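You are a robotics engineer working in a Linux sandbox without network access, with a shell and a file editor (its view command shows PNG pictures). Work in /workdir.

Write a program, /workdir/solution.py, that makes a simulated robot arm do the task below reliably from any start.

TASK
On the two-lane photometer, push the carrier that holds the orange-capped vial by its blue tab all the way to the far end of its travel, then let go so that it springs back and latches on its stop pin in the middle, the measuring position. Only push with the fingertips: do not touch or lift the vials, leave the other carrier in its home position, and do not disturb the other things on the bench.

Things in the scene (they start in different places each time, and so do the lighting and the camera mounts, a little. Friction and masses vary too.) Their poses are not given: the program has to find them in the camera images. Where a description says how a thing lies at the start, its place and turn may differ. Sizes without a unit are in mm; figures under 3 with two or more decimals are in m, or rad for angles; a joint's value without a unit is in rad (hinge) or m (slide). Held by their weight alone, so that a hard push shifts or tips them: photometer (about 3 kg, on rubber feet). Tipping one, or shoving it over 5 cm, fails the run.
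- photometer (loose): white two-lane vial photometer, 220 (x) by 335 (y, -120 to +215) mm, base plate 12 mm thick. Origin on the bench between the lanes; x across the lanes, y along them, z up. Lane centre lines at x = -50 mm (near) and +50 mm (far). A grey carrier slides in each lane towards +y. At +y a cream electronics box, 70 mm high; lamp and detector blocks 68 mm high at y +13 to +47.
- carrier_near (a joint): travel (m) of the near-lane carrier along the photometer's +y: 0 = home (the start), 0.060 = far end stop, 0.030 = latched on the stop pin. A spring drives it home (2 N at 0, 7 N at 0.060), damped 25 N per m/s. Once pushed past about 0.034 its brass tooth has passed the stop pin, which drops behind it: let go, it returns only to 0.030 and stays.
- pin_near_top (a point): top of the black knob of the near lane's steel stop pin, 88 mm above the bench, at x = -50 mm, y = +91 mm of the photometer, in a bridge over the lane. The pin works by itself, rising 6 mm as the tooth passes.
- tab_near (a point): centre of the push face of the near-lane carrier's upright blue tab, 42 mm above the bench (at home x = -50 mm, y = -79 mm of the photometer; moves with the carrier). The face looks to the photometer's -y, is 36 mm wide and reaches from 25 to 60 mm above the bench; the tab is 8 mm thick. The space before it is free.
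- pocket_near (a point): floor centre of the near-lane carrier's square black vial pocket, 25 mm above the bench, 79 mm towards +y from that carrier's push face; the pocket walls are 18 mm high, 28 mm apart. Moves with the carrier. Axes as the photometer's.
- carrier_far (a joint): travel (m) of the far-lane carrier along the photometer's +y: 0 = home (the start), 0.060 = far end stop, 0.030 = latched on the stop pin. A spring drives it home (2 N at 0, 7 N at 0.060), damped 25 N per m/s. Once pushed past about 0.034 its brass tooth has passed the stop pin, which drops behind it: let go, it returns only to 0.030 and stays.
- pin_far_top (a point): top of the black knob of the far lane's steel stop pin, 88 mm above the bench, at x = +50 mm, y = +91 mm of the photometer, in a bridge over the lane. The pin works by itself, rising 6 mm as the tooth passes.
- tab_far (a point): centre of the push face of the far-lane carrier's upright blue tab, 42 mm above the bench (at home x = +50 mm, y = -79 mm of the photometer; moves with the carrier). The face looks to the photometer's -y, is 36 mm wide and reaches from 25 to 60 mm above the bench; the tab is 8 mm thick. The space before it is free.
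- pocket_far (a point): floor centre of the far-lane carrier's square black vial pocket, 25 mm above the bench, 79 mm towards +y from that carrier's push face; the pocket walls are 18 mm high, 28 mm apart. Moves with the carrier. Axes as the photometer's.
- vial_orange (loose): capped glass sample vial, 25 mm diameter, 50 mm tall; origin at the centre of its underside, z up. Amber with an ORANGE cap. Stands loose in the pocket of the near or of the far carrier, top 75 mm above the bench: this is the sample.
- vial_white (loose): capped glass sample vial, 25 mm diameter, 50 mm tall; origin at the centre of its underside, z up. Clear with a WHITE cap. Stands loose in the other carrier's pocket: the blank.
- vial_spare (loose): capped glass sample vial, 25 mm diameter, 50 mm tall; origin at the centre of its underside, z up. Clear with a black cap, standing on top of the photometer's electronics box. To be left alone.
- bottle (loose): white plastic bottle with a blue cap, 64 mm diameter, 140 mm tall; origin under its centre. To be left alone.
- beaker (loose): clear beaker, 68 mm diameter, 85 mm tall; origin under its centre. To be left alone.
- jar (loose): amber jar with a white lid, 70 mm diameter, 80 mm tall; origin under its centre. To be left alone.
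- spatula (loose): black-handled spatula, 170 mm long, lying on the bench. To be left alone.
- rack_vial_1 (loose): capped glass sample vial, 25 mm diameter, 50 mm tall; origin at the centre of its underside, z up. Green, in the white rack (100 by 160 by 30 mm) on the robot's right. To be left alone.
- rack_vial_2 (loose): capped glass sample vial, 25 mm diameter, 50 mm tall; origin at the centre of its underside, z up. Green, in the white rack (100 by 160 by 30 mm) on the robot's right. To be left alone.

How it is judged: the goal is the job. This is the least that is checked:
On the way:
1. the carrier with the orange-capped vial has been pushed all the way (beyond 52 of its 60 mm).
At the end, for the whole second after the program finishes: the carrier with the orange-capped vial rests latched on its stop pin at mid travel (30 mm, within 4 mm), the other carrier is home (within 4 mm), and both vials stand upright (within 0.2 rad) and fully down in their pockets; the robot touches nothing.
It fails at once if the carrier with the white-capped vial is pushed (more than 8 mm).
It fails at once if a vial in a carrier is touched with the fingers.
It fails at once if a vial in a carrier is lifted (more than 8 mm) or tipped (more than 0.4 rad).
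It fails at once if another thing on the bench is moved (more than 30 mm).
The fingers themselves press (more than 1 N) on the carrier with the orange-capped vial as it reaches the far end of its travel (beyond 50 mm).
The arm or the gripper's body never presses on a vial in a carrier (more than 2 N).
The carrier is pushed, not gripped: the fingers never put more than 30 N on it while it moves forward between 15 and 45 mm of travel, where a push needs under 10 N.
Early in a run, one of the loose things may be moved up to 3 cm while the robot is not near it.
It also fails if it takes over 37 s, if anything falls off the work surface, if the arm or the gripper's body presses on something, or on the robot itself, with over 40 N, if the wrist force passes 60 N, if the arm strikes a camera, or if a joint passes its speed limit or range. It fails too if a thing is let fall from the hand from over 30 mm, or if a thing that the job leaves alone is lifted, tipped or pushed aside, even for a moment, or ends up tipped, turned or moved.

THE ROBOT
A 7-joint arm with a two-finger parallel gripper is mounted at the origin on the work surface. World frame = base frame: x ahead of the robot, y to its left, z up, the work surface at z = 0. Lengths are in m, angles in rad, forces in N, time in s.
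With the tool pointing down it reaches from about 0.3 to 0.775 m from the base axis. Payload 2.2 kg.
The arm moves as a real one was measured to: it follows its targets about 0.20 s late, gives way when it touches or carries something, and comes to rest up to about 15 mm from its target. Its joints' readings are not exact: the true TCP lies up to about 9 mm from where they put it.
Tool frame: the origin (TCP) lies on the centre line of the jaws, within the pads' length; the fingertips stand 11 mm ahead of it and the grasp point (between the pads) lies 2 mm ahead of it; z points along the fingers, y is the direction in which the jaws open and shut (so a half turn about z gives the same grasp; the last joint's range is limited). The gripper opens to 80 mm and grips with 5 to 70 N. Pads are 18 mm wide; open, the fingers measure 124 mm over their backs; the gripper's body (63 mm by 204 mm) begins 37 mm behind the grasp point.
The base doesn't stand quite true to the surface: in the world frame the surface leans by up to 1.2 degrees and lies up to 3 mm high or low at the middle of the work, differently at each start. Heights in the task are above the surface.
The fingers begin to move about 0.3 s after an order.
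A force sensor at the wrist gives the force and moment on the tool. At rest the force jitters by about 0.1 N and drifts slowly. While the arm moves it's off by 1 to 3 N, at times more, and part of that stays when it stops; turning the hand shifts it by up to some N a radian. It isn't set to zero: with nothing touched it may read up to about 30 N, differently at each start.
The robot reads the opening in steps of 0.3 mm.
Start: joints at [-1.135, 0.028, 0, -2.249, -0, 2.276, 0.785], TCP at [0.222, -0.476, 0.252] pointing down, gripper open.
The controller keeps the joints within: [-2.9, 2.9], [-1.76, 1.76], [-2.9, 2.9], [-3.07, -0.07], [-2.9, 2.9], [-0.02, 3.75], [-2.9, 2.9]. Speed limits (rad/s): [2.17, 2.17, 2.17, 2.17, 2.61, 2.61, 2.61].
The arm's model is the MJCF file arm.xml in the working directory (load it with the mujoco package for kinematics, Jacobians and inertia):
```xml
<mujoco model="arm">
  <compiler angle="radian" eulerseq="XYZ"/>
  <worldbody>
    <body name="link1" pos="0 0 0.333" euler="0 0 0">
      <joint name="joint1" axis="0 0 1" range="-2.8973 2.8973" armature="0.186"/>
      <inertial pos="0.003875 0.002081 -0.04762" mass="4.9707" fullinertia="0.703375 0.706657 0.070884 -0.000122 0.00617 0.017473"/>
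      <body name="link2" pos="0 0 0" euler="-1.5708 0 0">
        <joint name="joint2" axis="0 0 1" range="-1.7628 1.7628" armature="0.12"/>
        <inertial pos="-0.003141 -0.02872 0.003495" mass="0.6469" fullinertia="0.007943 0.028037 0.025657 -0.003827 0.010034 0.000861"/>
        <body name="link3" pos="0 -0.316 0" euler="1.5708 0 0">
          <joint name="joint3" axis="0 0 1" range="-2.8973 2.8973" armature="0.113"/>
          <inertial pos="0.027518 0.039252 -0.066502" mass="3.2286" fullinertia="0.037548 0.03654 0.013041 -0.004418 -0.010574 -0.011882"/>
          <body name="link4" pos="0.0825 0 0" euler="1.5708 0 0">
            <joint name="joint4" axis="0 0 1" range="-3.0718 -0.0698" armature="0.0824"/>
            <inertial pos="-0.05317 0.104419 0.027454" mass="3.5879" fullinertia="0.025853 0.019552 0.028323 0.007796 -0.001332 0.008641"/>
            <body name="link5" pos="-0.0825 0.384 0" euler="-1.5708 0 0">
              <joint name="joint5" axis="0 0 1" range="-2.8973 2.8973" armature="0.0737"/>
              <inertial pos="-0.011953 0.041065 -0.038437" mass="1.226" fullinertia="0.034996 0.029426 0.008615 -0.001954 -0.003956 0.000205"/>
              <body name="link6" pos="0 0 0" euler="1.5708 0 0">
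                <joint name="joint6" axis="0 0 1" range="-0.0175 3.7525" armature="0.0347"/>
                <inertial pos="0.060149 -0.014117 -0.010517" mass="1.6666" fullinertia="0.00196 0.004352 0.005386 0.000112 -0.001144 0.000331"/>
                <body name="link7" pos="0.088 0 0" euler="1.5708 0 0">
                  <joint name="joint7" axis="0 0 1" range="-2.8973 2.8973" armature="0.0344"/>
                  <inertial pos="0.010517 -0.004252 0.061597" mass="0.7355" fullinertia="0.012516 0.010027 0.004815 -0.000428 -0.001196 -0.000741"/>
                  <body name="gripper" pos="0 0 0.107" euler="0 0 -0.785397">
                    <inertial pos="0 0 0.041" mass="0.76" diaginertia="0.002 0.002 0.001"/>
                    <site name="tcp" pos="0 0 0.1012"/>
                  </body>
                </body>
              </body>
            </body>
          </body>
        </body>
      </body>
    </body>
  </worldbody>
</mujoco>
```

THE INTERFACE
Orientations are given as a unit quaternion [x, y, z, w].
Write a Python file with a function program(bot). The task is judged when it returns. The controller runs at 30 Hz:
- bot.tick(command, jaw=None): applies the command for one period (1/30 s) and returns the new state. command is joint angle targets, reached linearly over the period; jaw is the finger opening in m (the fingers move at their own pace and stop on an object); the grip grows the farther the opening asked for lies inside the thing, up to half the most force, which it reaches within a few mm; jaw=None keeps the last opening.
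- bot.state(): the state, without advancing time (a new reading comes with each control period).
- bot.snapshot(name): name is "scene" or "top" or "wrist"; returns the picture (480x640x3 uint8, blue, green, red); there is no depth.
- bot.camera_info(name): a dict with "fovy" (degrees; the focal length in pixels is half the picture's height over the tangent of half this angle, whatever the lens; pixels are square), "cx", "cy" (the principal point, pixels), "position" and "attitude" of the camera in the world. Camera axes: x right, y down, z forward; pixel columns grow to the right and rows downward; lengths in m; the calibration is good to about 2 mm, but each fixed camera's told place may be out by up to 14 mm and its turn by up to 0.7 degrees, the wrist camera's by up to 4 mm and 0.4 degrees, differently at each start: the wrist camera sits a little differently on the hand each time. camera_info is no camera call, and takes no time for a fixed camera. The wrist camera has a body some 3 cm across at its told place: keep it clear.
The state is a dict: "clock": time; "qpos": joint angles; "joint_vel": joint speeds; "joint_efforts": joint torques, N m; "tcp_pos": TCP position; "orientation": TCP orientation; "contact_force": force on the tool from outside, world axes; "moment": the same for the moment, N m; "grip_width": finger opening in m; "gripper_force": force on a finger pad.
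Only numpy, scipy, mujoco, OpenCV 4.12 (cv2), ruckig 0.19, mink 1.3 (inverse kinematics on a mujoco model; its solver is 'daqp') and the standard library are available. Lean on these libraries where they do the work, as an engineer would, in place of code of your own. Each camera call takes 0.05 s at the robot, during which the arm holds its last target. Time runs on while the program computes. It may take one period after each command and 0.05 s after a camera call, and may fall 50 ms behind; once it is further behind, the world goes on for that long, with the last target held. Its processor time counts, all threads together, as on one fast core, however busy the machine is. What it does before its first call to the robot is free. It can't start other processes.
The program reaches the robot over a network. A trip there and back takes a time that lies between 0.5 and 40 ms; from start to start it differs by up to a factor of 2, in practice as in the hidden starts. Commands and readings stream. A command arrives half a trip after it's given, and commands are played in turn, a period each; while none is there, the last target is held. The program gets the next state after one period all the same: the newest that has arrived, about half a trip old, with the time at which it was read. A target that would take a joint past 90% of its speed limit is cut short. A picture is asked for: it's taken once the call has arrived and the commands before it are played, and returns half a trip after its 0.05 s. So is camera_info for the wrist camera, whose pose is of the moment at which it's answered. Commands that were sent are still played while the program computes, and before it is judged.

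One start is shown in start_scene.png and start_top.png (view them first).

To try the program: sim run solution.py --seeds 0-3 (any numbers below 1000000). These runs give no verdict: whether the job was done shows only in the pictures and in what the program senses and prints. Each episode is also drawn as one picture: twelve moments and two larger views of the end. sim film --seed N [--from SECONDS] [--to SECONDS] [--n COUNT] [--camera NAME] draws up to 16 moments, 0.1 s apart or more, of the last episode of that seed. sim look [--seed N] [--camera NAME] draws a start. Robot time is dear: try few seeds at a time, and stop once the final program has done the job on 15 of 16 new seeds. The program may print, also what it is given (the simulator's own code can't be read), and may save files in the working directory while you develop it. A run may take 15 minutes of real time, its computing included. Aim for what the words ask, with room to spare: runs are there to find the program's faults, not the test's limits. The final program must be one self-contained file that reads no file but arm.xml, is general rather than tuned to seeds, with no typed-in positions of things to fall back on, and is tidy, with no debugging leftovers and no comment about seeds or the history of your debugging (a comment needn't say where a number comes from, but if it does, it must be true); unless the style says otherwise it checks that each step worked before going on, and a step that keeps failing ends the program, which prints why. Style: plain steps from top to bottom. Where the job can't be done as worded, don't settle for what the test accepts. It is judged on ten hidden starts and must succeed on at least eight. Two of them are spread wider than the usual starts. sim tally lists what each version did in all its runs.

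View /workdir/start_scene.png

View /workdir/start_top.png

```bash
cd /workdir; ls -la; sim --help; sim run --help; sim look --help; sim film --help; nproc
```

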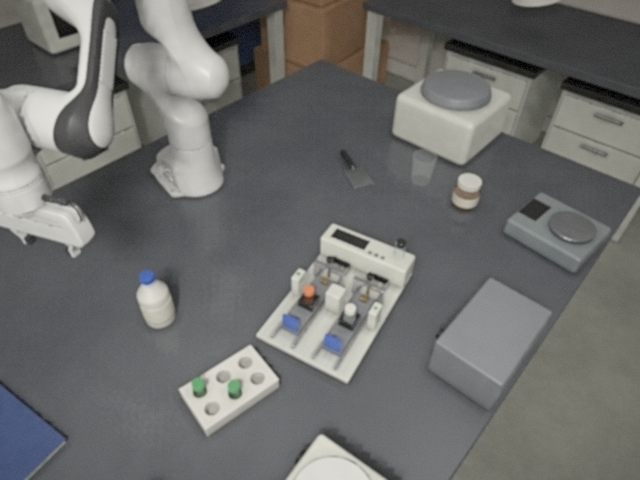

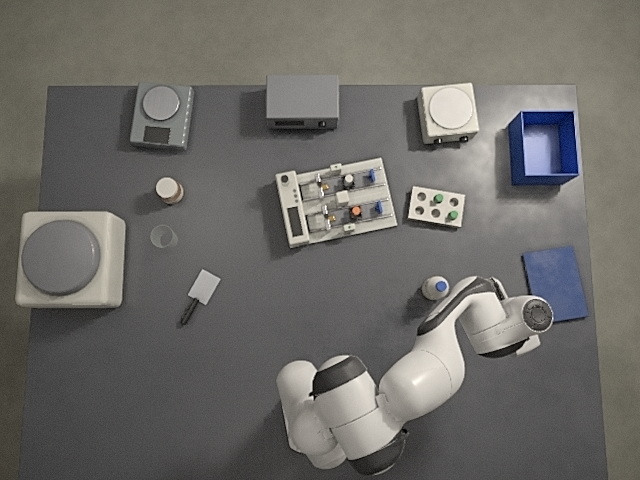

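```text
total 832
drwxr-xr-x  3 agent agent   4096 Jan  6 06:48 .
drwxr-xr-x 23 root  root    4096 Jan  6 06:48 ..
-rw-r--r--  1 agent agent   2541 Jan  1  1970 arm.xml
drwxr-xr-x  2 agent agent   4096 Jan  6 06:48 pics
-rw-r--r--  1 agent agent 398259 Jan  1  1970 start_scene.png
-rw-r--r--  1 agent agent 430954 Jan  1  1970 start_top.png
usage: sim [-h] {run,look,film,tally} ...

positional arguments:
  {run,look,film,tally}

options:
  -h, --help            show this help message and exit
usage: sim run [-h] [--seeds SEEDS] [--film] program

positional arguments:
  program

options:
  -h, --help     show this help message and exit
  --seeds SEEDS
  --film
usage: sim look [-h] [--seed SEED] [--camera CAMERA]

options:
  -h, --help       show this help message and exit
  --seed SEED
  --camera CAMERA
usage: sim film [-h] [--seed SEED] [--from START] [--to STOP] [--n N]
                [--camera CAMERA]

options:
  -h, --help       show this help message and exit
  --seed SEED
  --from START
  --to STOP
  --n N
  --camera CAMERA
4
```

```bash
cd /workdir; for s in 0 1 2 3 4 5; do sim look --seed $s --camera top; done; sim look --seed 0 --camera wrist; sim look --seed 0; ls pics
```

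```text
picture: /workdir/pics/look_1.png
picture: /workdir/pics/look_2.png
picture: /workdir/pics/look_3.png
picture: /workdir/pics/look_4.png
picture: /workdir/pics/look_5.png
picture: /workdir/pics/look_6.png
picture: /workdir/pics/look_7.png
picture: /workdir/pics/look_8.png
look_1.png
look_2.png
look_3.png
look_4.png
look_5.png
look_6.png
look_7.png
look_8.png
```

```bash
cd /workdir; python -c "
import cv2,numpy as np
I=[cv2.imread(f'pics/look_{i}.png') for i in range(1,9)]
print([i.shape for i in I])
cv2.imwrite('m.png',np.vstack([np.hstack(I[0:3]),np.hstack(I[3:6]),np.hstack(I[6:8]+[I[0]*0])]))"
```

View /workdir/m.png

```text
[(480, 640, 3), (480, 640, 3), (480, 640, 3), (480, 640, 3), (480, 640, 3), (480, 640, 3), (480, 640, 3), (480, 640, 3)]
```

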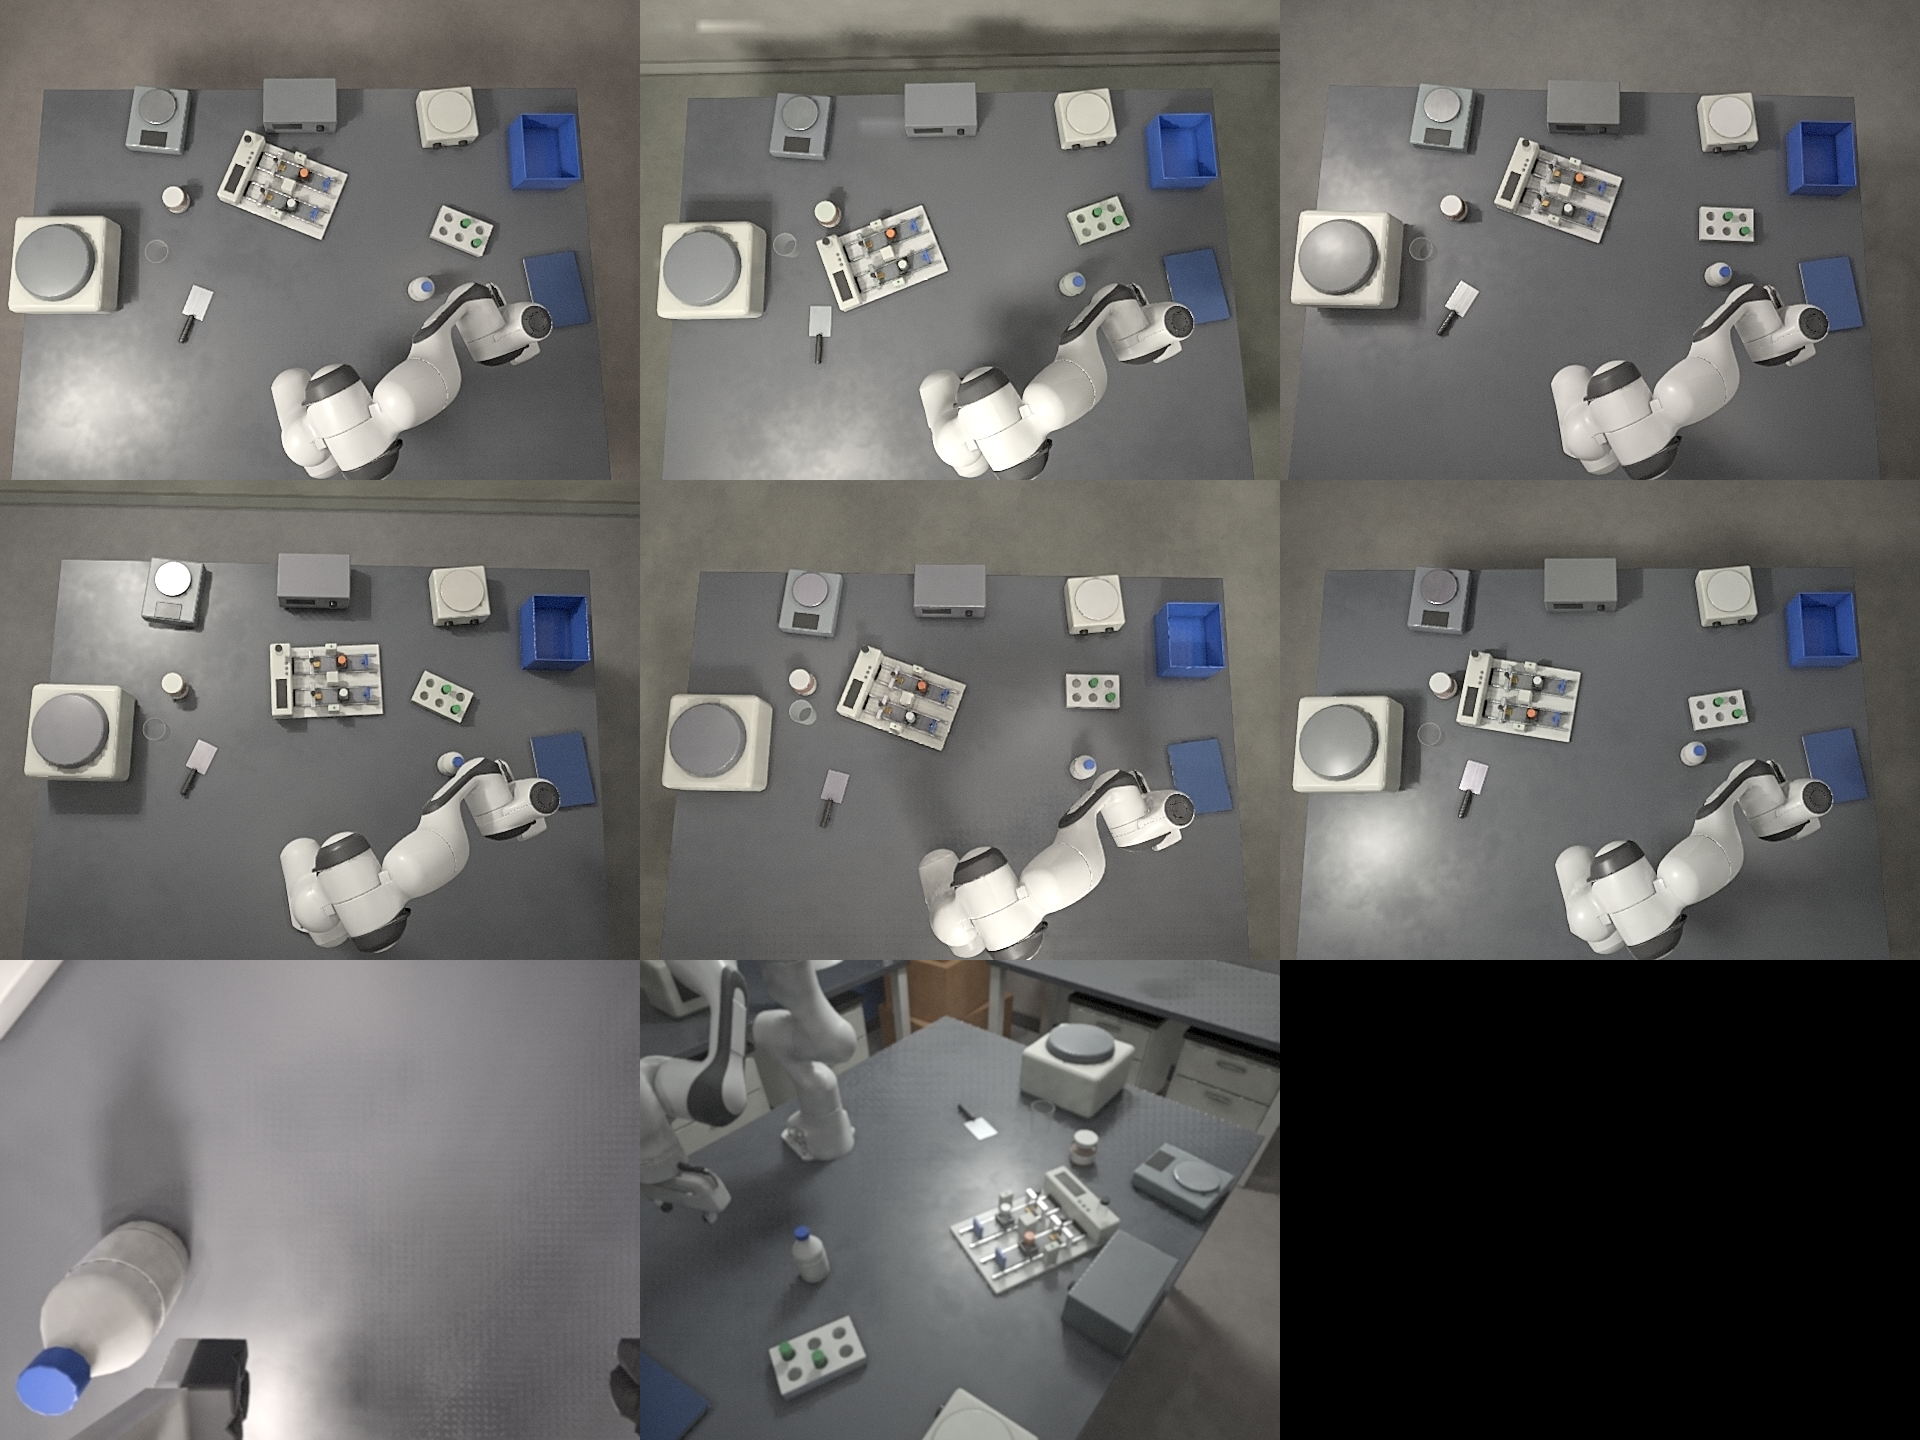

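```bash
cd /workdir; mkdir -p d; cat > probe.py <<'E'
import numpy as np, cv2, pickle, time
from scipy.spatial.transform import Rotation as R
def program(bot):
    s=bot.state(); print(s)
    for n in ['top','scene','wrist']:
        c=bot.camera_info(n); print(n,c)
    Rt=R.from_quat(s['orientation'])
    print(Rt.as_matrix())
    print('cam in tool',Rt.inv().apply(np.array(c['position'])-s['tcp_pos']), (Rt.inv()*R.from_quat(c['attitude'])).as_matrix())
    for i in range(40): s=bot.tick(np.array([-1.135, 0.028, 0, -2.249, -0, 2.276, 0.785]),jaw=0)
    print(s)
    tag=int(time.time()*10)%100000
    D={n:(bot.snapshot(n),bot.camera_info(n)) for n in ['top','scene','wrist']}
    pickle.dump(D,open(f'd/p{tag}.pkl','wb'))
    cv2.imwrite('d/w.png',D['wrist'][0])
E
sim run probe.py --seeds 0; ls d; python -c "
import cv2,numpy as np
I=[cv2.imread(f'pics/look_{i}.png')[110:320,170:400] for i in range(1,7)]
cv2.imwrite('m.png',cv2.resize(np.vstack([np.hstack(I[0:3]),np.hstack(I[3:6])]),None,fx=2.7,fy=2.7,interpolation=cv2.INTER_CUBIC))"
```

View /workdir/m.png

View /workdir/d/w.png

```text
seed 0: ran (2.94 s)
  peaks (forces smoothed over 0.04 s; joint_speed as a share of its limit): {'wrist_N': 0.05, 'joint_speed': 0.0}
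  printed:
    {'clock': 0.0, 'qpos': array([-1.13510158e+00,  3.03794946e-02,  1.03127357e-04, -2.24861203e+00,
           -5.35615460e-08,  2.27615979e+00,  7.85402972e-01]), 'joint_vel': array([-0.00076687, -0.00089688, -0.00053941, -0.00053839,  0.00013756,
            0.00152494,  0.00063279]), 'joint_efforts': array([-1.35303138e-01, -2.93827586e+01, -8.62822207e-02,  2.12237437e+01,
            4.80454199e-01,  2.36786852e+00,  1.38485402e-02]), 'tcp_pos': array([ 0.22153434, -0.47574505,  0.25078354]), 'orientation': array([ 8.43245388e-01, -5.37526939e-01, -1.19309872e-03, -7.62364270e-04]), 'contact_force': array([ 3.0959376 ,  5.85518188, -9.80135579]), 'moment': array([ 0.17815748, -0.0126643 ,  0.0456712 ]), 'gripper_force': 0.0, 'grip_width': 0.080388}
    top {'fovy': 44.54314047276428, 'cx': 315.78225783561766, 'cy': 230.20267313724585, 'position': array([ 0.20640149, -0.03158349,  1.7623284 ]), 'attitude': array([-0.69939664,  0.70924981, -0.05883629,  0.06593428])}
    scene {'fovy': 51.803266933123346, 'cx': 320.12154452225974, 'cy': 244.8776626876583, 'position': array([ 1.00774888, -0.65481   ,  0.91517038]), 'attitude': array([ 0.87011232,  0.3083521 , -0.12429246, -0.36383365])}
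    wrist {'fovy': 51.874646664342, 'cx': 324.1714585455172, 'cy': 231.52479478214067, 'position': array([ 0.27154559, -0.52799829,  0.33155967]), 'attitude': array([-0.21360401,  0.96321585,  0.15929461, -0.03483934])}
    [[ 4.22126732e-01 -9.06536045e-01 -1.19256732e-03]
     [-9.06532406e-01 -4.22128416e-01  2.56836572e-03]
     [-2.83173266e-03 -3.07490208e-06 -9.99995991e-01]]
    cam in tool [ 0.06825161 -0.02327967 -0.08096965] [[ 5.15366410e-04 -9.47730358e-01 -3.19071941e-01]
     [ 9.99999433e-01  7.85734797e-04 -7.18642326e-04]
     [ 9.31785075e-04 -3.19071390e-01  9.47730225e-01]]
    {'clock': 1.35, 'qpos': array([-1.13510025e+00,  3.03799644e-02,  1.01161107e-04, -2.24861290e+00,
           -2.54697757e-06,  2.27616145e+00,  7.85400730e-01]), 'joint_vel': array([ 3.26615595e-05,  1.63377105e-04,  6.19255294e-04, -5.79596957e-04,
            2.00656577e-04,  7.33232527e-06,  1.41860089e-04]), 'joint_efforts': array([-1.09581864e-01, -2.92828937e+01, -9.58243512e-02,  2.11305902e+01,
            4.80734593e-01,  2.33162976e+00,  3.99476075e-03]), 'tcp_pos': array([ 0.22153379, -0.47574526,  0.25078306]), 'orientation': array([ 8.43246256e-01, -5.37525578e-01, -1.19348990e-03, -7.61456350e-04]), 'contact_force': array([ 3.16432674,  5.75521641, -9.77763853]), 'moment': array([ 0.1851791 , -0.00558232,  0.06935866]), 'gripper_force': 0.0, 'grip_width': 0.000504}
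seed 0 drawn, picture: /workdir/pics/film_1_0.png
1 run
p81739.pkl
w.png
```

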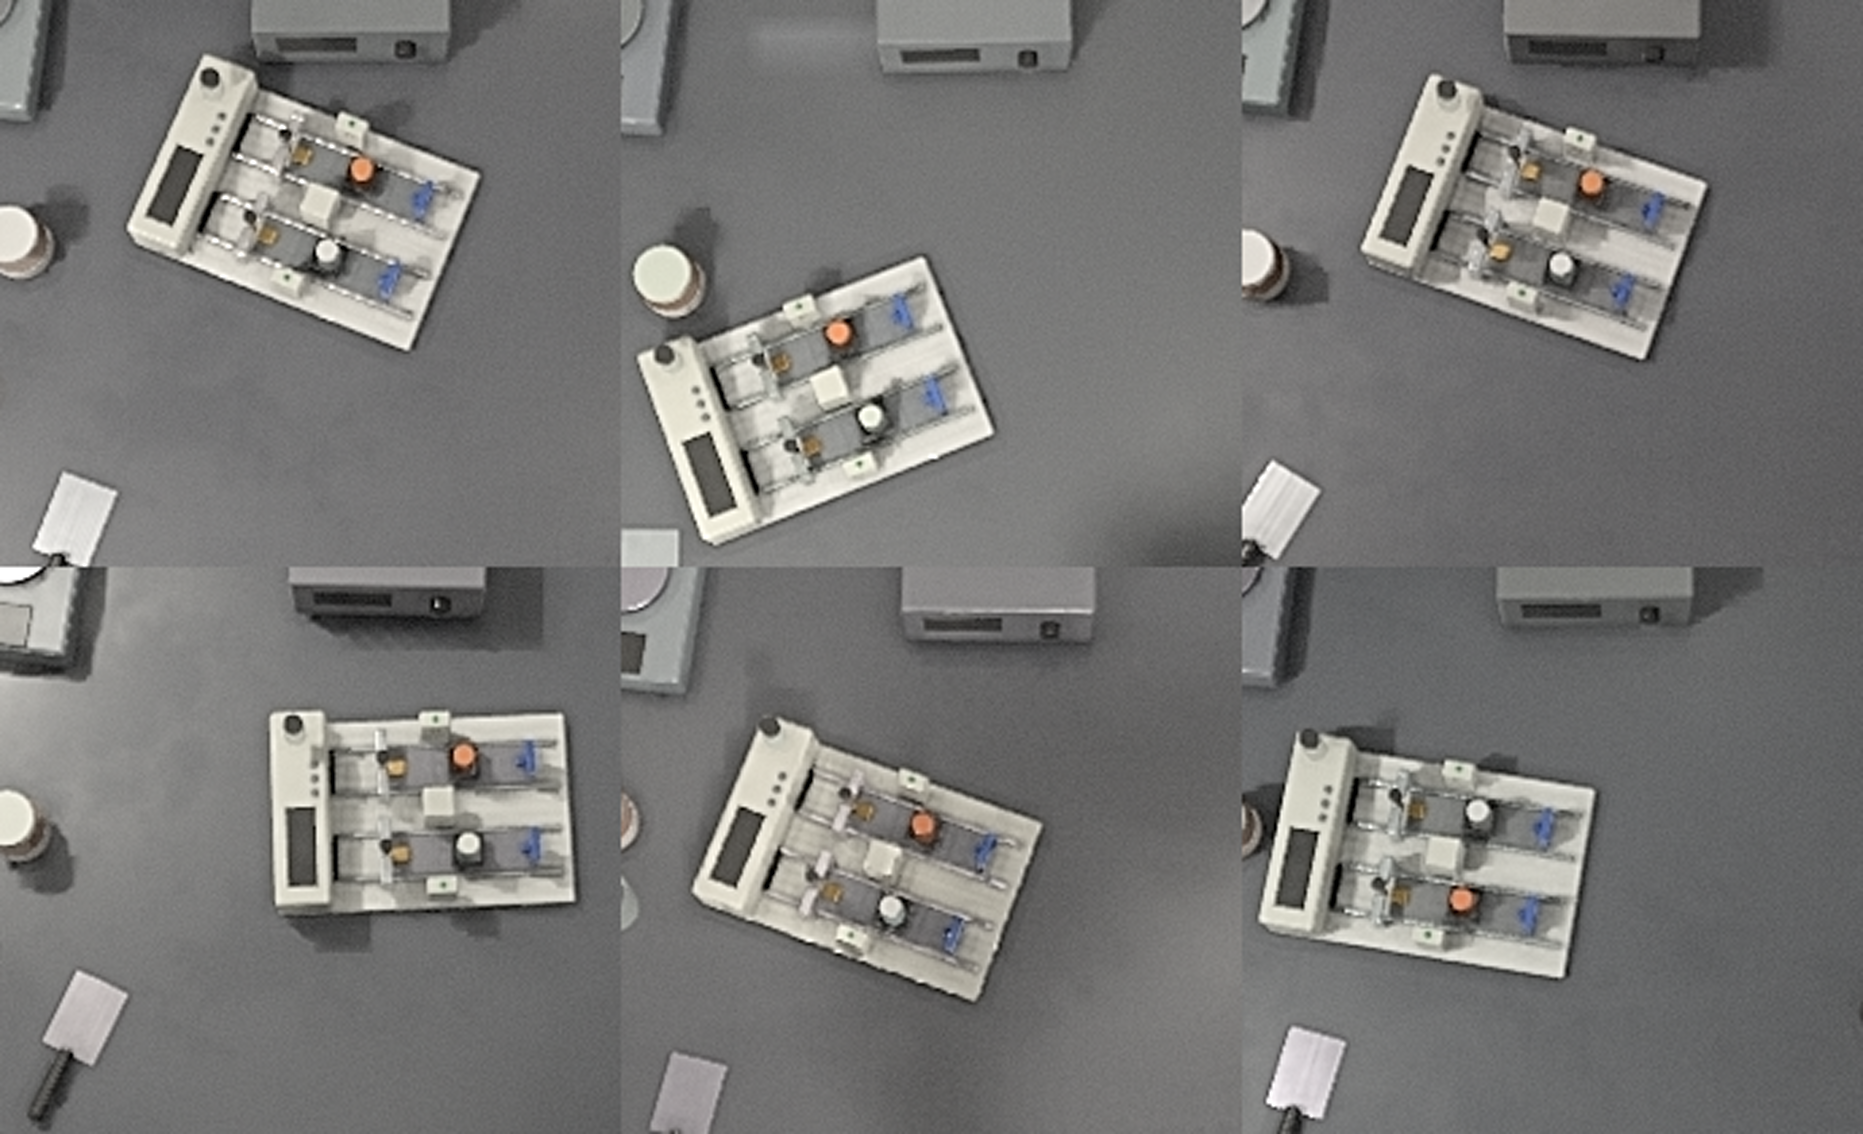

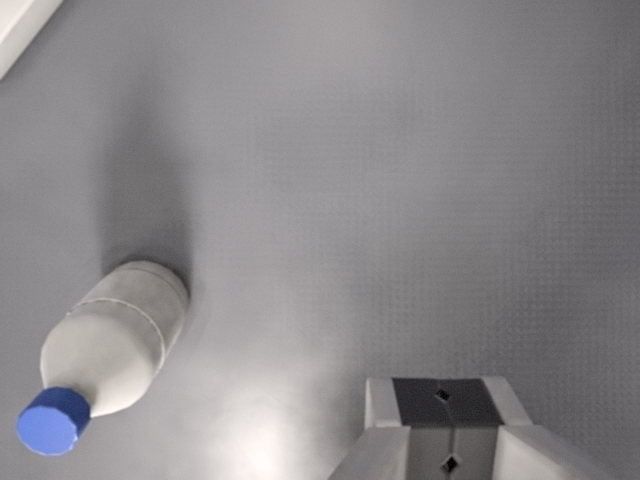

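```bash
cd /workdir; cat > base.py <<'E'
import itertools
import cv2
import mink
import mujoco
import numpy as np
import ruckig
from scipy.spatial.transform import Rotation

DT = 1 / 30
def hand_rotation(yaw, lean):
    return Rotation.from_euler("ZYX", [yaw, -lean, np.pi]).as_matrix()

class Arm:
    def __init__(self, bot):
        self.bot = bot
        model = mujoco.MjModel.from_xml_path("arm.xml")
        self.config = mink.Configuration(model)
        self.hand = mink.FrameTask("tcp", "site", 1.0, 0.3)
        self.posture = mink.PostureTask(model, cost=[0, 0, 0.01, 0, 0, 0, 0])
        self.posture.set_target(np.zeros(7))
        self.limits = [mink.ConfigurationLimit(model)]
        self.state = bot.state()
        self.config.update(self.state["qpos"])
        self.target = self.pose()
        self.log=[]
    def pose(self):
        yaw, pitch, _ = Rotation.from_quat(self.state["orientation"]).as_euler("ZYX")
        return np.r_[self.state["tcp_pos"], yaw, -pitch]
    def step(self, target):
        self.target = np.array(target)
        self.hand.set_target(mink.SE3.from_rotation_and_translation(
            mink.SO3.from_matrix(hand_rotation(*target[3:])), self.target[:3]))
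        for _ in range(2):
            v = mink.solve_ik(self.config, [self.hand, self.posture], DT, "daqp", 1e-6, limits=self.limits)
            self.config.integrate_inplace(v, DT)
        self.state = self.bot.tick(self.config.q, jaw=0.0)
        self.log.append((self.target,self.config.q.copy(),self.state))
    def move(self, goal, speed=0.3):
        otg, inp = ruckig.Ruckig(5), ruckig.InputParameter(5)
        inp.current_position, inp.target_position = self.target, goal
        inp.max_velocity = [speed] * 3 + [1.2, 0.8]
        inp.max_acceleration = [0.6] * 3 + [2.5, 2.0]
        inp.max_jerk = [3.0] * 3 + [12.0, 10.0]
        inp.synchronization = ruckig.Synchronization.Phase
        tr = ruckig.Trajectory(5)
        otg.calculate(inp, tr)
        for t in np.arange(DT, tr.duration + DT, DT):
            self.step(tr.at_time(min(t, tr.duration))[0])
    def wait(self, s):
        for _ in range(round(s / DT)): self.step(self.target)

class View:
    def __init__(self, image, info):
        self.image=image
        self.hsv = cv2.cvtColor(cv2.GaussianBlur(image,(3,3),0), cv2.COLOR_BGR2HSV)
        self.focal = 240 / np.tan(np.radians(info["fovy"]) / 2)
        self.centre = np.array([info["cx"], info["cy"]])
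        self.position = np.array(info["position"])
        self.rotation = Rotation.from_quat(info["attitude"]).as_matrix()
    def point(self, px, z):
        ray = self.rotation @ np.r_[(px - self.centre) / self.focal, 1]
        return self.position + ray * (z - self.position[2]) / ray[2]
    def blobs(self, lo, hi, z):
        n,l,st,c=cv2.connectedComponentsWithStats(cv2.inRange(self.hsv,lo,hi))
        out=[]
        for i in range(1,n):
            p=self.point(c[i],z); a=st[i,4]*(np.linalg.norm(p-self.position)/self.focal)**2
            if 8e-5<a<2e-3: out.append(p)
        return out
def coarse(v):
    tabs=v.blobs((100,90,50),(130,255,255),.05); caps=v.blobs((3,110,110),(16,255,255),.075)
    best=None
    for a,b in itertools.permutations(tabs,2):
        x=(b-a)[:2]; d=np.linalg.norm(x); x/=d; y=np.array([-x[1],x[0]])
        for t in (a,b):
            for c in caps:
                e=np.hypot(d-.1,np.linalg.norm(t[:2]+.074*y-c[:2]))
                if best is None or e<best[0]: best=(e,(a+b)/2,y,t)
    return best
E
cat base.py > probe.py; cat >> probe.py <<'E'
import pickle,time
def program(bot):
    arm=Arm(bot); D=[]
    def snap(n):
        im=bot.snapshot(n); c=bot.camera_info(n); D.append((n,im,c,bot.state()))
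        if n=='wrist':
            s=bot.state();Rt=Rotation.from_quat(s['orientation'])
            print(s['clock'],'cam in tool',Rt.inv().apply(np.array(c['position'])-s['tcp_pos']).round(4),'err',((arm.pose()-arm.target)*1000).round(1))
        return View(im,c)
    e,mid,y,t=coarse(snap('top')); print(e,mid,y,t)
    yaw=np.arctan2(y[1],y[0])
    for xy,z in [(mid[:2]-.03*y,.25),(mid[:2]-.03*y,.19),(t[:2]-.035*y,.15),(t[:2]-.035*y,.10)]:
        arm.move(np.r_[xy,z,yaw,-0.2*-1]); arm.wait(.8); snap('wrist')
        print(Rotation.from_quat(arm.state['orientation']).as_matrix()[:,2])
    snap('scene')
    pickle.dump((D,arm.log),open(f'd/q{int(time.time()*10)}.pkl','wb'))
E
python - <<'E'
from base import *
print(hand_rotation(0,.2).round(2))
import pickle,glob
D=pickle.load(open(glob.glob('d/p*')[0],'rb'))
for i in range(1,7):
    print(coarse(View(cv2.imread(f'pics/look_{i}.png'),D['top'][1])))
E
```

```text
[[ 0.98 -0.    0.2 ]
 [-0.   -1.   -0.  ]
 [ 0.2   0.   -0.98]]
(np.float64(0.003558735306056985), array([ 0.6092341 , -0.02806831,  0.05      ]), array([0.39372745, 0.91922723]), array([ 0.65445604, -0.04743797,  0.05      ]))
(np.float64(0.0053897564044421975), array([0.48240253, 0.09177448, 0.05      ]), array([-0.35764493,  0.93385765]), array([0.52827944, 0.10934422, 0.05      ]))
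(np.float64(0.004209295211814056), array([ 0.59717781, -0.01777828,  0.05      ]), array([0.34509869, 0.9385664 ]), array([ 0.64368505, -0.03487839,  0.05      ]))
(np.float64(0.004096399093230411), array([ 0.61002588, -0.16741973,  0.05      ]), array([-0.02421863,  0.99970669]), array([ 0.66001461, -0.16620872,  0.05      ]))
(np.float64(0.3828063435612331), array([ 0.45500403, -0.1920268 ,  0.05      ]), array([-0.88934768,  0.45723157]), array([0.56274582, 0.0175386 , 0.05      ]))
(np.float64(0.004353992939811301), array([0.53883893, 0.09472326, 0.05      ]), array([0.16616711, 0.98609761]), array([0.4903038, 0.1029019, 0.05     ]))
```

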